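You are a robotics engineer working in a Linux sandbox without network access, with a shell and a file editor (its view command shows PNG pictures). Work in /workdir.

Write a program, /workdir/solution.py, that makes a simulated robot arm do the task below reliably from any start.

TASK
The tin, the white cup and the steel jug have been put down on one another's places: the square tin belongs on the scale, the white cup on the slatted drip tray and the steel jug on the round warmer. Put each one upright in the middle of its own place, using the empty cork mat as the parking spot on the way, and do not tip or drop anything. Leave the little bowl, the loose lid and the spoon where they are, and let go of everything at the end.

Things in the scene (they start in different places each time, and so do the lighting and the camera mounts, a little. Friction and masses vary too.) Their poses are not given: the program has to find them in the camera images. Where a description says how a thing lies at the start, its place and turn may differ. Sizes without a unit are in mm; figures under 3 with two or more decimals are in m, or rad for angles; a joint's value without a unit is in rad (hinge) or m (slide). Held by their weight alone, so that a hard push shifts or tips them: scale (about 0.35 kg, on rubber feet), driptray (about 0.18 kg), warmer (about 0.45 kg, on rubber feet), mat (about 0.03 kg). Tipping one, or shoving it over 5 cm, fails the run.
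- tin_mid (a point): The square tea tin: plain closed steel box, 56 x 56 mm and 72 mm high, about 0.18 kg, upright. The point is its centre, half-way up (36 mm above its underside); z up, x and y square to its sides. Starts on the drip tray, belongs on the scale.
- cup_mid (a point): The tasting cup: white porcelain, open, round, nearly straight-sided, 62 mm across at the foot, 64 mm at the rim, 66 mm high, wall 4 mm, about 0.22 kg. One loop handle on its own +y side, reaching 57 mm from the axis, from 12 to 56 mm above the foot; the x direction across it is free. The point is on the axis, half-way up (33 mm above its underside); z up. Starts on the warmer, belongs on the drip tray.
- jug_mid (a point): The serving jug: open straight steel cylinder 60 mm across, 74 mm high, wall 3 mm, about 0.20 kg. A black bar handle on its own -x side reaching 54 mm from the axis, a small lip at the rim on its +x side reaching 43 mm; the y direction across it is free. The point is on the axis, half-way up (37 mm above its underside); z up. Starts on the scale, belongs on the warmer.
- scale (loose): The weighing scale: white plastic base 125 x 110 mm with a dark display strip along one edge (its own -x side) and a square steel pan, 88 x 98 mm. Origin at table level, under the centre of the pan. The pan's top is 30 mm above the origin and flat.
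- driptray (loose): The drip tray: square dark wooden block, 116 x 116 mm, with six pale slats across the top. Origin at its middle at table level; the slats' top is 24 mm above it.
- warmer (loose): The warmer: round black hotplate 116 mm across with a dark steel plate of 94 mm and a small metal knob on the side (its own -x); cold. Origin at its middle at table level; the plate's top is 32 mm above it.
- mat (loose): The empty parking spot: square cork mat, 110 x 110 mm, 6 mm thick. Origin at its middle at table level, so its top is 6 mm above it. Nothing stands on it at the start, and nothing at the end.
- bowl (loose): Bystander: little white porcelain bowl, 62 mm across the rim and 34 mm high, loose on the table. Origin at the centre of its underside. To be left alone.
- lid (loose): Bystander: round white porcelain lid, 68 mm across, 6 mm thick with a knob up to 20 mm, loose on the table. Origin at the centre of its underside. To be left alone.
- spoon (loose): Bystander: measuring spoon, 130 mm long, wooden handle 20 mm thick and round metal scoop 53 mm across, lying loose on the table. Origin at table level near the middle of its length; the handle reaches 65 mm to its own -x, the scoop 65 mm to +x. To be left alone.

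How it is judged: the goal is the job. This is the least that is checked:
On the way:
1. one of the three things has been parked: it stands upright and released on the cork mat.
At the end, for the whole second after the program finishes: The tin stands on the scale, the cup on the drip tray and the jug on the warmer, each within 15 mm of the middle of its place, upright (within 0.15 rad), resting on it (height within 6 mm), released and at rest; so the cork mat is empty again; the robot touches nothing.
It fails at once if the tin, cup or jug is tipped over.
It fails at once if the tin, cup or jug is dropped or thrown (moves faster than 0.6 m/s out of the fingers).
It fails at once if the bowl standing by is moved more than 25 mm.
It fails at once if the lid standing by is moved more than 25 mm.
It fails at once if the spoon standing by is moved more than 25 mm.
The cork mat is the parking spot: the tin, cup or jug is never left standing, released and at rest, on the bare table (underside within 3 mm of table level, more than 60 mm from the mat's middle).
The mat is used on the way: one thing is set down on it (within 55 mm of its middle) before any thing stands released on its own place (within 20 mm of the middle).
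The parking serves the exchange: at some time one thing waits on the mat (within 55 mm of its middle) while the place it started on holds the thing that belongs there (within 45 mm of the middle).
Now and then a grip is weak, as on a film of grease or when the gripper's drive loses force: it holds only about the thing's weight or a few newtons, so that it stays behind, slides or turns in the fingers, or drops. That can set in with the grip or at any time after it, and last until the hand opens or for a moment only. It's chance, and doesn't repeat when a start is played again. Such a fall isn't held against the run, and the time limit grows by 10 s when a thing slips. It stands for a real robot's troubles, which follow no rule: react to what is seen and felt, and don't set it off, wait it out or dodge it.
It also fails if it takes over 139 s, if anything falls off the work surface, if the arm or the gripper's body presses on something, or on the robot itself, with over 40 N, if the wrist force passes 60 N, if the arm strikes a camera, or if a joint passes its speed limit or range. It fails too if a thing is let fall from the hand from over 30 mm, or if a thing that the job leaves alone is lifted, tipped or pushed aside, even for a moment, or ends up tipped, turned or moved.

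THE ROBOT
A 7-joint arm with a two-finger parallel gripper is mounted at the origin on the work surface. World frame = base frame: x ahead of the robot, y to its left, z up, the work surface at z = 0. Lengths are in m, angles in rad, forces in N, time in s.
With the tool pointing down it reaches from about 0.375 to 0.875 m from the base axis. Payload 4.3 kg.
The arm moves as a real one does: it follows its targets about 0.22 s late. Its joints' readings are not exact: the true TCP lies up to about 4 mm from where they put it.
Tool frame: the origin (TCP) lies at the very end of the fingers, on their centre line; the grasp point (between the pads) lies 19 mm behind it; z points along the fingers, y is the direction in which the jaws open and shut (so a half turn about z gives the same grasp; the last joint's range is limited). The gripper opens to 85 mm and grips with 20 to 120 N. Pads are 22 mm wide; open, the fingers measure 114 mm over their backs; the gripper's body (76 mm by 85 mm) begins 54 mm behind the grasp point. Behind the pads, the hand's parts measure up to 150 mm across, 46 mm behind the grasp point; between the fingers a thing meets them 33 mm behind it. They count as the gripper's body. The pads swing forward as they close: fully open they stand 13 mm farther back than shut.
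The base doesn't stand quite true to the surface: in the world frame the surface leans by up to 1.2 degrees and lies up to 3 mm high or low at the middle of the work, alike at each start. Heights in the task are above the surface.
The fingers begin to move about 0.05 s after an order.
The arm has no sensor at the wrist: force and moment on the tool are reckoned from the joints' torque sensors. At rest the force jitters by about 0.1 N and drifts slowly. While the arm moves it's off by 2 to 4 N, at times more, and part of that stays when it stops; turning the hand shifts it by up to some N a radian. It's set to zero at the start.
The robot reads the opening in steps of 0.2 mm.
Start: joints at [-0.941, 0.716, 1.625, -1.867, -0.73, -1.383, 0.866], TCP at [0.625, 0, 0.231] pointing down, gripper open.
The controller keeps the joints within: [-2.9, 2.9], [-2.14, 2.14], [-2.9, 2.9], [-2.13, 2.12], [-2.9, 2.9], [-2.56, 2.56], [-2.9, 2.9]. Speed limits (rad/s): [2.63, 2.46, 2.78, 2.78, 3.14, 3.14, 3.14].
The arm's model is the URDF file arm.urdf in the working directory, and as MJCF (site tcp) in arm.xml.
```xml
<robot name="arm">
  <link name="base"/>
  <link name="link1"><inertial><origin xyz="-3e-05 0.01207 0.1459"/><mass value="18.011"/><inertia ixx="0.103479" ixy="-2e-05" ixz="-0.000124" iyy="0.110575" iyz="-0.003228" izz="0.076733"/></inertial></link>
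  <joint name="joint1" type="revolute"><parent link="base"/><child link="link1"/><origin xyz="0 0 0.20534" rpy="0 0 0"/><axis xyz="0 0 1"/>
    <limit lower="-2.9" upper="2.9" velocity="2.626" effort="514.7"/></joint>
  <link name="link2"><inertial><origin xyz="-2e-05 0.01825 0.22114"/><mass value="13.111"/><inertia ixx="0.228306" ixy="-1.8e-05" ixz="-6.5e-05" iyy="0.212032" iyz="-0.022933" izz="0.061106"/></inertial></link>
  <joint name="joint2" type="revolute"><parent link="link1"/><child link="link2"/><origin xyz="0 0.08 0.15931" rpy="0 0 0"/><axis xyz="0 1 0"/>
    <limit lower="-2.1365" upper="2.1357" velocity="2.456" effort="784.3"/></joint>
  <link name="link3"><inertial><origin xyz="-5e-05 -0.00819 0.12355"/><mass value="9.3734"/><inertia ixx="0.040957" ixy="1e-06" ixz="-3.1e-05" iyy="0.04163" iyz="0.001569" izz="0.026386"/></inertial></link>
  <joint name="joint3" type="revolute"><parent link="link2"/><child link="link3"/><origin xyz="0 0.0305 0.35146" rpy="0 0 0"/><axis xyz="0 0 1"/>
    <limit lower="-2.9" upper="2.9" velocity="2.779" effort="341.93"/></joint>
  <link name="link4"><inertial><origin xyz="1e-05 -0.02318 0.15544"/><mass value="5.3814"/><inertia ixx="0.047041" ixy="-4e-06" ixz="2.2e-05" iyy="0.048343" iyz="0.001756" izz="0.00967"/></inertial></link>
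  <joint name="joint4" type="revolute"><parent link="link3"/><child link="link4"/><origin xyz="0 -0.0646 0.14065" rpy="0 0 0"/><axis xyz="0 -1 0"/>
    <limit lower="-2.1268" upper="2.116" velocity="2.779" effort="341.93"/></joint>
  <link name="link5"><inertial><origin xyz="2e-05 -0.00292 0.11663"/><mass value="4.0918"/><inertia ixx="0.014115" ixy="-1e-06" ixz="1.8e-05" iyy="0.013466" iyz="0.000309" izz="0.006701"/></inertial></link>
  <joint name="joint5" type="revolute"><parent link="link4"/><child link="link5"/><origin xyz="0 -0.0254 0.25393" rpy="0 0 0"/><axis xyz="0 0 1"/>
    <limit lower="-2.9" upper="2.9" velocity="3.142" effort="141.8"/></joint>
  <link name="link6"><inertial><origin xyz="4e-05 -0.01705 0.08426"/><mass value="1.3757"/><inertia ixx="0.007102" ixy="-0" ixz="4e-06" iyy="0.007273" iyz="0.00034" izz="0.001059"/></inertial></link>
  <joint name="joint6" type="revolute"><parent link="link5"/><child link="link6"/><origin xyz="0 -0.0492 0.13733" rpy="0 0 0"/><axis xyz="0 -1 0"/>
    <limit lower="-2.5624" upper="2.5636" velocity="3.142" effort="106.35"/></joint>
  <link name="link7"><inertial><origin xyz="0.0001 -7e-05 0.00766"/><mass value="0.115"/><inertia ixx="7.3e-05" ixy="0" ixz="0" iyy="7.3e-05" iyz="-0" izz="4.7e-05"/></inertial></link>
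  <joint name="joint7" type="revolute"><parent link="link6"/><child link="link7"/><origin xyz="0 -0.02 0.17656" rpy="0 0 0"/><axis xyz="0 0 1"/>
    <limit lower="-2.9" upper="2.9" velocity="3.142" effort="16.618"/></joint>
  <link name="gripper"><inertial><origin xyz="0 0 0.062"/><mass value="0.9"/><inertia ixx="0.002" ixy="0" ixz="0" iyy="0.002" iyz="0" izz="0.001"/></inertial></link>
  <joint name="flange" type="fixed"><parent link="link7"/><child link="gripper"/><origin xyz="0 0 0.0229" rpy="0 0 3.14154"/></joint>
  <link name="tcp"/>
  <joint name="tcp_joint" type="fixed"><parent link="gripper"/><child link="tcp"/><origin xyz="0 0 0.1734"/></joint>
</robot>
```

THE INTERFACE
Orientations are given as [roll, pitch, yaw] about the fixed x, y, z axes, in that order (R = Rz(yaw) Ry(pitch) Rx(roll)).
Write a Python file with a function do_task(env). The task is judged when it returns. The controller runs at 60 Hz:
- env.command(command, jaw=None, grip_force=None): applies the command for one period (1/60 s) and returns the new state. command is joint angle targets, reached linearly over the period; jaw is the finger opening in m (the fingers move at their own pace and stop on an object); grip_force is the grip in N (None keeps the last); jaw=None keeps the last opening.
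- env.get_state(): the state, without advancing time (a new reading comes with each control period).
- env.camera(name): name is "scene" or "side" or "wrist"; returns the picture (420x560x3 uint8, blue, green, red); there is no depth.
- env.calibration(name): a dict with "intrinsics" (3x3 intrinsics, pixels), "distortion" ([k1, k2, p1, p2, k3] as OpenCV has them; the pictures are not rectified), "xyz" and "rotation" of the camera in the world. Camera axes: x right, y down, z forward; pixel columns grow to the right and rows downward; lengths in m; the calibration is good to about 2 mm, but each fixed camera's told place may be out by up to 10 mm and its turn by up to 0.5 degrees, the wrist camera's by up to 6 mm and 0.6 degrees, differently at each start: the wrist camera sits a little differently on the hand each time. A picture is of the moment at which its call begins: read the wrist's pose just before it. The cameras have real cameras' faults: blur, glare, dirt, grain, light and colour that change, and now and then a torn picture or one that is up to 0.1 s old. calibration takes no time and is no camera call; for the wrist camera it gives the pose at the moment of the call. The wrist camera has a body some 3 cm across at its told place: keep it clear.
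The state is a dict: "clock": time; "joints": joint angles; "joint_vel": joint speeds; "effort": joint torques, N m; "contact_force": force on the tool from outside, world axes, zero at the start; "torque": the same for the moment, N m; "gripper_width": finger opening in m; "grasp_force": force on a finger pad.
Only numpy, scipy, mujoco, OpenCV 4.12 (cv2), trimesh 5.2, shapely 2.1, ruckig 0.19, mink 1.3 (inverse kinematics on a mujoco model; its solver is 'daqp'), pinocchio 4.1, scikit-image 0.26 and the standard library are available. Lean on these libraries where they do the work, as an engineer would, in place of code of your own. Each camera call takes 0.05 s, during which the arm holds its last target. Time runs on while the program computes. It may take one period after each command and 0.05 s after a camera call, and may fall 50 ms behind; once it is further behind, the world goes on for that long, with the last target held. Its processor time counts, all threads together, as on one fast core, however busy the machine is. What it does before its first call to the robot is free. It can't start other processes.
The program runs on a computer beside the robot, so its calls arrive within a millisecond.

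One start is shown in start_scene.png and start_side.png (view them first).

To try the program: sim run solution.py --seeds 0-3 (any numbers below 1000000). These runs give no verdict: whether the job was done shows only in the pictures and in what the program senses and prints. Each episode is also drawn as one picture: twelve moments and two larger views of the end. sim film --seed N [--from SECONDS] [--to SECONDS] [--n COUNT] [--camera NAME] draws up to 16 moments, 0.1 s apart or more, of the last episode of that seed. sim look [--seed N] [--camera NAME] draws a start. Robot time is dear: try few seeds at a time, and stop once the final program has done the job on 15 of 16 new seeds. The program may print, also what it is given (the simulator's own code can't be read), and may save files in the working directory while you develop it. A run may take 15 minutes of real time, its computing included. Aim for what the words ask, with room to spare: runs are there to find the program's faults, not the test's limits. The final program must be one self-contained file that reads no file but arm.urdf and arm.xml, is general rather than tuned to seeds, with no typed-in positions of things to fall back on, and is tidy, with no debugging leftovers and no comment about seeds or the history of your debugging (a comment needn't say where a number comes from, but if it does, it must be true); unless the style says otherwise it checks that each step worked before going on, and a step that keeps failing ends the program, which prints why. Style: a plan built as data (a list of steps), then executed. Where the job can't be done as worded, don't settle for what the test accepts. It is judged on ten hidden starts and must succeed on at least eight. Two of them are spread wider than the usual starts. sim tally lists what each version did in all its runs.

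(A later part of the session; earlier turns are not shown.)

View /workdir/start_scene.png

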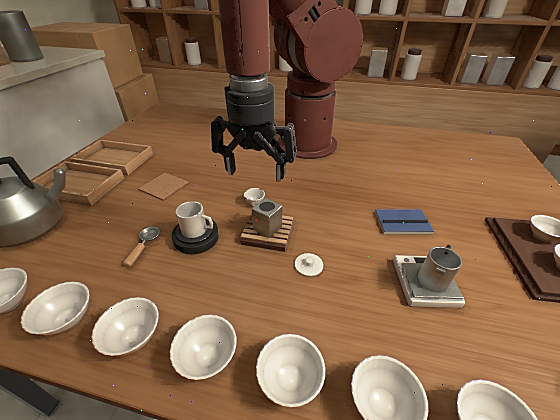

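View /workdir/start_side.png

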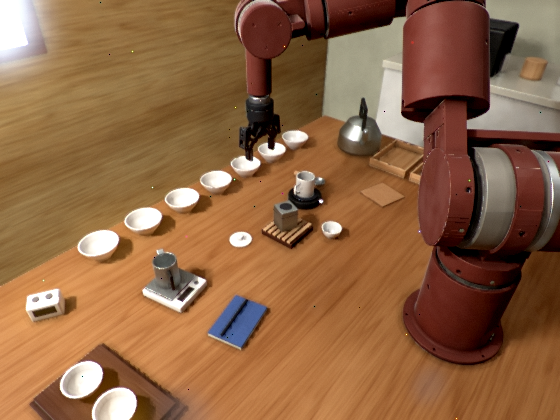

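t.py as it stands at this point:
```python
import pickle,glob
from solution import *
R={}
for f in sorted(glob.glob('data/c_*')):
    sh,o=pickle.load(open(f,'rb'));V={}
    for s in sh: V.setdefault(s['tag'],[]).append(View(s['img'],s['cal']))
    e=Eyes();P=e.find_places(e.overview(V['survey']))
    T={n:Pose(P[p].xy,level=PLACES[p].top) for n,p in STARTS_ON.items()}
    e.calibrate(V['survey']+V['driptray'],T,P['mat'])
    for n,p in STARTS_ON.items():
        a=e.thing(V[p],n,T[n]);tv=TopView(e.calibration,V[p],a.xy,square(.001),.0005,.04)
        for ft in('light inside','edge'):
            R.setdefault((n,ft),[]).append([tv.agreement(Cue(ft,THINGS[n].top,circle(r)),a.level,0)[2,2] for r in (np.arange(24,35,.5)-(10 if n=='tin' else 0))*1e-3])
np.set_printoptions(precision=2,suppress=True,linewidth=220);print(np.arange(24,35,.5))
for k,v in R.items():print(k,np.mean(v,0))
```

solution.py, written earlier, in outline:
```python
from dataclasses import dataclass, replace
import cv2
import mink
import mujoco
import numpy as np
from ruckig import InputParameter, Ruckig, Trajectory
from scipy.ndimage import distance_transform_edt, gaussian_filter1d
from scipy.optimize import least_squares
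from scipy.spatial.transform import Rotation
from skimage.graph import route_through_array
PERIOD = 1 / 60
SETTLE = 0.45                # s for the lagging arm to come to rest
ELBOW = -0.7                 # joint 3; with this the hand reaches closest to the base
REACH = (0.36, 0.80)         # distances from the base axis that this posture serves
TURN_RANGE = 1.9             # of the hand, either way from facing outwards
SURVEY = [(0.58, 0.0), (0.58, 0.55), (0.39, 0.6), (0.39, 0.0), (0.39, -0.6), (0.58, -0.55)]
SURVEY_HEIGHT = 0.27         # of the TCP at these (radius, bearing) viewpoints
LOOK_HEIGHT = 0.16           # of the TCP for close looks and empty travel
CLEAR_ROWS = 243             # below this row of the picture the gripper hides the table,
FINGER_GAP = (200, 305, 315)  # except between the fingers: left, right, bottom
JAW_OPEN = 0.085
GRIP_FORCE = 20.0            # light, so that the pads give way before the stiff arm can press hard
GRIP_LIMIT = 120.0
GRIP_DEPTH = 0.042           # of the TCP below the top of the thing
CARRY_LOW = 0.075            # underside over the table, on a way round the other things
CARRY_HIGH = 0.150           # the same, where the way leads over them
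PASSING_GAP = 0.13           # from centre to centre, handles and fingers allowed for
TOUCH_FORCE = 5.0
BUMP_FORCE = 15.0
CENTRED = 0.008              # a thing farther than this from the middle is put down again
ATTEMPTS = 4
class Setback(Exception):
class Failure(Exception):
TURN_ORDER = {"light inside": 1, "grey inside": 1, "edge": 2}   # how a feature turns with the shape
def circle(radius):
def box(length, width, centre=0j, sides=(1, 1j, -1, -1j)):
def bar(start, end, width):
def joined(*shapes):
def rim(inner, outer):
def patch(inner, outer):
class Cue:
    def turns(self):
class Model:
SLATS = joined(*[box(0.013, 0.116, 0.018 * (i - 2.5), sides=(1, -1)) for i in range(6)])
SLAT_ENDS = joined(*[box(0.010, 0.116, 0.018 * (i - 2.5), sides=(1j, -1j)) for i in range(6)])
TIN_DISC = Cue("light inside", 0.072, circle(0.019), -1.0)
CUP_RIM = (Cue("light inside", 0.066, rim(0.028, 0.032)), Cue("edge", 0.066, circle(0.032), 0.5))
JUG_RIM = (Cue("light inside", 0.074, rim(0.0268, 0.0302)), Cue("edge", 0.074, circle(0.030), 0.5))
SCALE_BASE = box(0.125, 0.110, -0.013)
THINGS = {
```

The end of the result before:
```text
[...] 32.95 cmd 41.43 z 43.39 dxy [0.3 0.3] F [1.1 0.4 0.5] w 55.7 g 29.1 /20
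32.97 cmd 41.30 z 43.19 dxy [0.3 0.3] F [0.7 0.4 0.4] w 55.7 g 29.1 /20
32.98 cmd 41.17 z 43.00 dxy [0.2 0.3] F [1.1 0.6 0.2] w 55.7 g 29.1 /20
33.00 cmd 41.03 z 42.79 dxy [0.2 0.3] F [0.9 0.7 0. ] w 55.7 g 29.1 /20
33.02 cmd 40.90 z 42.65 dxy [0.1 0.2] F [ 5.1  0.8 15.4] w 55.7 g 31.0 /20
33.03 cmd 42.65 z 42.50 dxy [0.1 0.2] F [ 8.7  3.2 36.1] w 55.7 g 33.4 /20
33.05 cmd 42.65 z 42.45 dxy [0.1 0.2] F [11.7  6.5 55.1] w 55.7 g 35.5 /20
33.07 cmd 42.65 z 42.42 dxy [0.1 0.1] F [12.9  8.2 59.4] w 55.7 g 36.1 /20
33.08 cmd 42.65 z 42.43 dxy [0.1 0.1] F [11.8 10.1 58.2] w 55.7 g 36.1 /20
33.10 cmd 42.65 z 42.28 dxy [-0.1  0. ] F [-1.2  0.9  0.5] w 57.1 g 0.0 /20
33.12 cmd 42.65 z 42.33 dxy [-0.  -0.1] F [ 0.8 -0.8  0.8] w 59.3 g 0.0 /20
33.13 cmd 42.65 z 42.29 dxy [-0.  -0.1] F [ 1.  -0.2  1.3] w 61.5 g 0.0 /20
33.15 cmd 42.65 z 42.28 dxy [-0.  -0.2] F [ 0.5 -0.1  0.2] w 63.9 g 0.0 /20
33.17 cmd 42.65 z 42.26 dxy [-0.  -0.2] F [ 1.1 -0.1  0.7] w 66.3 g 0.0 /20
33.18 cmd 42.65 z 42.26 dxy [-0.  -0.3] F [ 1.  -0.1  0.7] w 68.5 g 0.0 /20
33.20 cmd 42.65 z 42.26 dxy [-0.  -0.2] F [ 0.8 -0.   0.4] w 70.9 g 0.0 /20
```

```bash
cd /workdir; cat > rp.py <<'E'
import pickle,glob,sys
from solution import *
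_m=mujoco.MjModel.from_xml_path('arm.xml');_d=mujoco.MjData(_m)
def fk(q): _d.qpos[:]=q;mujoco.mj_kinematics(_m,_d);return _d.site_xpos[0].copy()
def load(f):
    sh,log=pickle.load(open(f,'rb'));V=[View(s['img'],s['cal']) for s in sh]
    e=Eyes();P=e.find_places(e.overview(V[:6]))
    T={n:Pose(P[p].xy,level=PLACES[p].top) for n,p in STARTS_ON.items()}
    e.calibrate(V[:9],T,P['mat']);return sh,V,e,P,T
E
cat > t.py <<'E'
from rp import *
D=[]
for f in sorted(glob.glob('runs/*')):
    sh,V,e,P,T=load(f)
    for s,v in zip(sh,V):
        w=s['st']['gripper_width']
        if .05<w<.07: D.append(('tin' if w<.058 else 'jug' if w<.0612 else 'cup',v,e.calibration,fk(s['st']['joints']),s['img']))
pickle.dump(D,open('data/inhand.pkl','wb'))
E
python t.py; cat > t2.py <<'E'
from rp import *
D=pickle.load(open('data/inhand.pkl','rb'));np.set_printoptions(precision=0,suppress=True,linewidth=250)
ims=[]
for name in('cup','jug'):
  for n,v,c,p,img in D:
    if n!=name: continue
    xy=complex(*p[:2]);l0=p[2]-c.table(xy)-THINGS[n].top+GRIP_DEPTH
    tv=TopView(c,[v],xy,square(.002),.001,MARK_EXTENT)
    r={'cup':(.0278,.0315),'jug':(.0267,.0297)}[n];h=THINGS[n].top
    for cues in (THINGS[n].mark,(Cue('light inside',h,rim(*r)),Cue('edge',h,rim(*r),1.5))):
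        print(n,np.array([100*tv.find(cues,l0-d).score for d in np.arange(-.006,.042,.002)]))
    a=cv2.resize(img[200:350,170:330],None,fx=2.5,fy=2.5)
    for rr in r:
        for u in v.project(xy+circle(rr)[0],np.full(72,p[2]+GRIP_DEPTH),c.mount)[::3]: cv2.circle(a,tuple(((u-[170,200]+.5)*2.5).astype(int).tolist()),1,(0,255,0))
    ims.append(a)
ims=ims[::2][:10];cv2.imwrite('m.png',np.vstack([np.hstack(ims[:5]),np.hstack(ims[5:])]))
E
python t2.py
```

View /workdir/m.png

```text
cup [27. 29. 31. 34. 32. 33. 30. 20. 19. 18. 17. 16. 14. 12. 14. 14. 15. 16. 16. 16. 16. 17. 16. 16.]
cup [31. 32. 35. 37. 39. 40. 40. 29. 25. 23. 19. 14. 13. 12. 12. 12. 12. 12. 12. 13. 13. 13. 14. 13.]
cup [17. 20. 23. 27. 26. 24. 23. 21. 20. 20. 18. 13. 11. 10. 11. 12. 12. 11. 11. 12. 13. 14. 14. 14.]
cup [22. 24. 27. 28. 32. 31. 30. 25. 22. 21. 18. 14. 12. 11. 11. 10. 10.  9.  9. 10. 11. 11. 11. 10.]
cup [21. 23. 28. 31. 34. 37. 32. 24. 11.  8.  9. 12. 11. 12. 12. 12. 13. 13. 15. 16. 15. 15. 15. 17.]
cup [17. 29. 31. 33. 38. 40. 37. 30. 26. 22. 20. 19. 16. 14. 13. 13. 12. 13. 13. 13. 14. 15. 15. 15.]
cup [18. 22. 26. 30. 32. 35. 30. 20. 10.  6.  7.  8.  9. 13. 12. 13. 13. 12. 11. 11. 11.  9.  6.  6.]
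cup [16. 27. 29. 32. 37. 38. 34. 27. 24. 19. 17. 16. 15. 13. 12. 12. 11. 11. 11. 11. 10.  8.  6.  6.]
cup [14. 20. 22. 25. 27. 31. 33. 30. 28. 24. 20. 17. 13. 12. 13. 12. 13. 13. 14. 15. 15. 15. 16. 16.]
cup [15. 22. 27. 30. 35. 39. 36. 33. 29. 23. 18. 16. 14. 13. 11. 12. 12. 12. 12. 12. 12. 13. 14. 15.]
cup [12. 15. 21. 22. 24. 28. 31. 29. 28. 27. 23. 19. 15. 13. 13. 14. 15. 15. 15. 15. 15. 16. 16. 15.]
cup [15. 20. 25. 28. 32. 35. 33. 31. 29. 25. 19. 16. 14. 13. 12. 13. 14. 14. 15. 15. 16. 16. 17. 16.]
cup [17. 18. 22. 23. 25. 24. 22. 17. 15. 14. 11. 11. 13. 13. 12. 12. 13. 14. 14. 16. 16. 18. 20. 21.]
cup [21. 22. 24. 27. 28. 28. 27. 19. 15. 14. 12. 12. 12. 11. 13. 12. 12. 12. 12. 14. 15. 16. 17. 17.]
cup [22. 23. 25. 26. 29. 28. 27. 19. 14. 10.  8.  9. 11. 12. 11. 12. 13. 14. 13. 13. 14. 16. 17. 18.]
cup [23. 24. 27. 30. 31. 32. 29. 21. 17. 14. 12. 12. 12. 11. 11. 12. 11. 10. 10. 10. 11. 12. 13. 14.]
jug [16. 18. 22. 25. 27. 25. 21. 18. 11. 10.  9.  8.  8.  8.  8.  7.  7.  8.  8.  9.  9.  9. 10. 10.]
jug [19. 24. 29. 33. 35. 32. 29. 25. 18. 15. 13. 12. 11. 10. 11. 11. 11. 11. 11. 11. 11. 12. 12. 12.]
jug [17. 18. 23. 28. 28. 27. 18. 14. 12.  9.  8.  9. 11. 12. 12. 11. 11. 10. 10.  9.  9.  9. 10. 10.]
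jug [20. 24. 28. 35. 36. 34. 27. 23. 18. 16. 12. 11. 10. 10. 10. 10. 10. 10.  9.  9.  9. 10. 10. 10.]
jug [23. 24. 28. 34. 32. 28. 23. 16.  9.  9. 10.  9.  9. 12. 13. 12. 13. 13. 15. 14. 12. 12. 11. 11.]
jug [22. 29. 33. 38. 37. 34. 31. 26. 21. 19. 16. 14. 16. 16. 18. 19. 19. 19. 18. 18. 17. 15. 15. 15.]
jug [26. 28. 33. 38. 36. 33. 26. 17. 10.  8.  8.  8. 10. 13. 14. 13. 12. 12. 12. 13. 12. 13. 12. 13.]
jug [27. 32. 35. 40. 42. 38. 33. 26. 22. 19. 16. 13. 13. 15. 16. 16. 14. 14. 15. 14. 14. 13. 12. 13.]
jug [17. 21. 24. 26. 24. 27. 25. 27. 18.  8.  3.  5.  6.  9. 11. 10. 10. 12. 13. 11.  9.  8.  8.  8.]
jug [16. 24. 31. 32. 32. 32. 29. 31. 25. 17. 12. 11. 12. 13. 13. 14. 14. 14. 14. 13. 13. 12. 12. 12.]
jug [17. 21. 24. 25. 26. 28. 27. 28. 20.  8.  6.  9. 11. 13. 14. 15. 15. 13. 14. 14. 12. 10. 10. 11.]
jug [16. 23. 31. 31. 33. 33. 31. 32. 25. 17. 13. 11. 12. 13. 14. 14. 14. 13. 12. 12. 12. 12. 12. 12.]
jug [23. 25. 28. 30. 31. 31. 20.  8.  8.  6.  5.  7. 11. 13. 14. 12. 12. 12. 11.  9.  9. 10. 11. 12.]
jug [24. 29. 31. 32. 33. 33. 27. 20. 15. 11.  9.  8. 11. 14. 14. 13. 13. 12. 11. 10. 11. 12. 12. 12.]
jug [14. 19. 26. 29. 32. 33. 34. 30. 15.  8.  6.  6.  8.  9. 11. 13. 13. 12. 10.  9.  7.  7.  7.  7.]
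jug [12. 18. 29. 33. 34. 36. 36. 34. 23. 18. 13. 10.  8.  7.  7.  9.  9.  9. 10.  9.  9.  9.  9.  9.]
Traceback (most recent call last):
  File "/workdir/t2.py", line 16, in <module>
    ims=ims[::2][:10];cv2.imwrite('m.png',np.vstack([np.hstack(ims[:5]),np.hstack(ims[5:])]))
                                          ~~~~~~~~~^^^^^^^^^^^^^^^^^^^^^^^^^^^^^^^^^^^^^^^^^
ValueError: all the input array dimensions except for the concatenation axis must match exactly, but along dimension 1, the array at index 0 has size 2000 and the array at index 1 has size 1200
```

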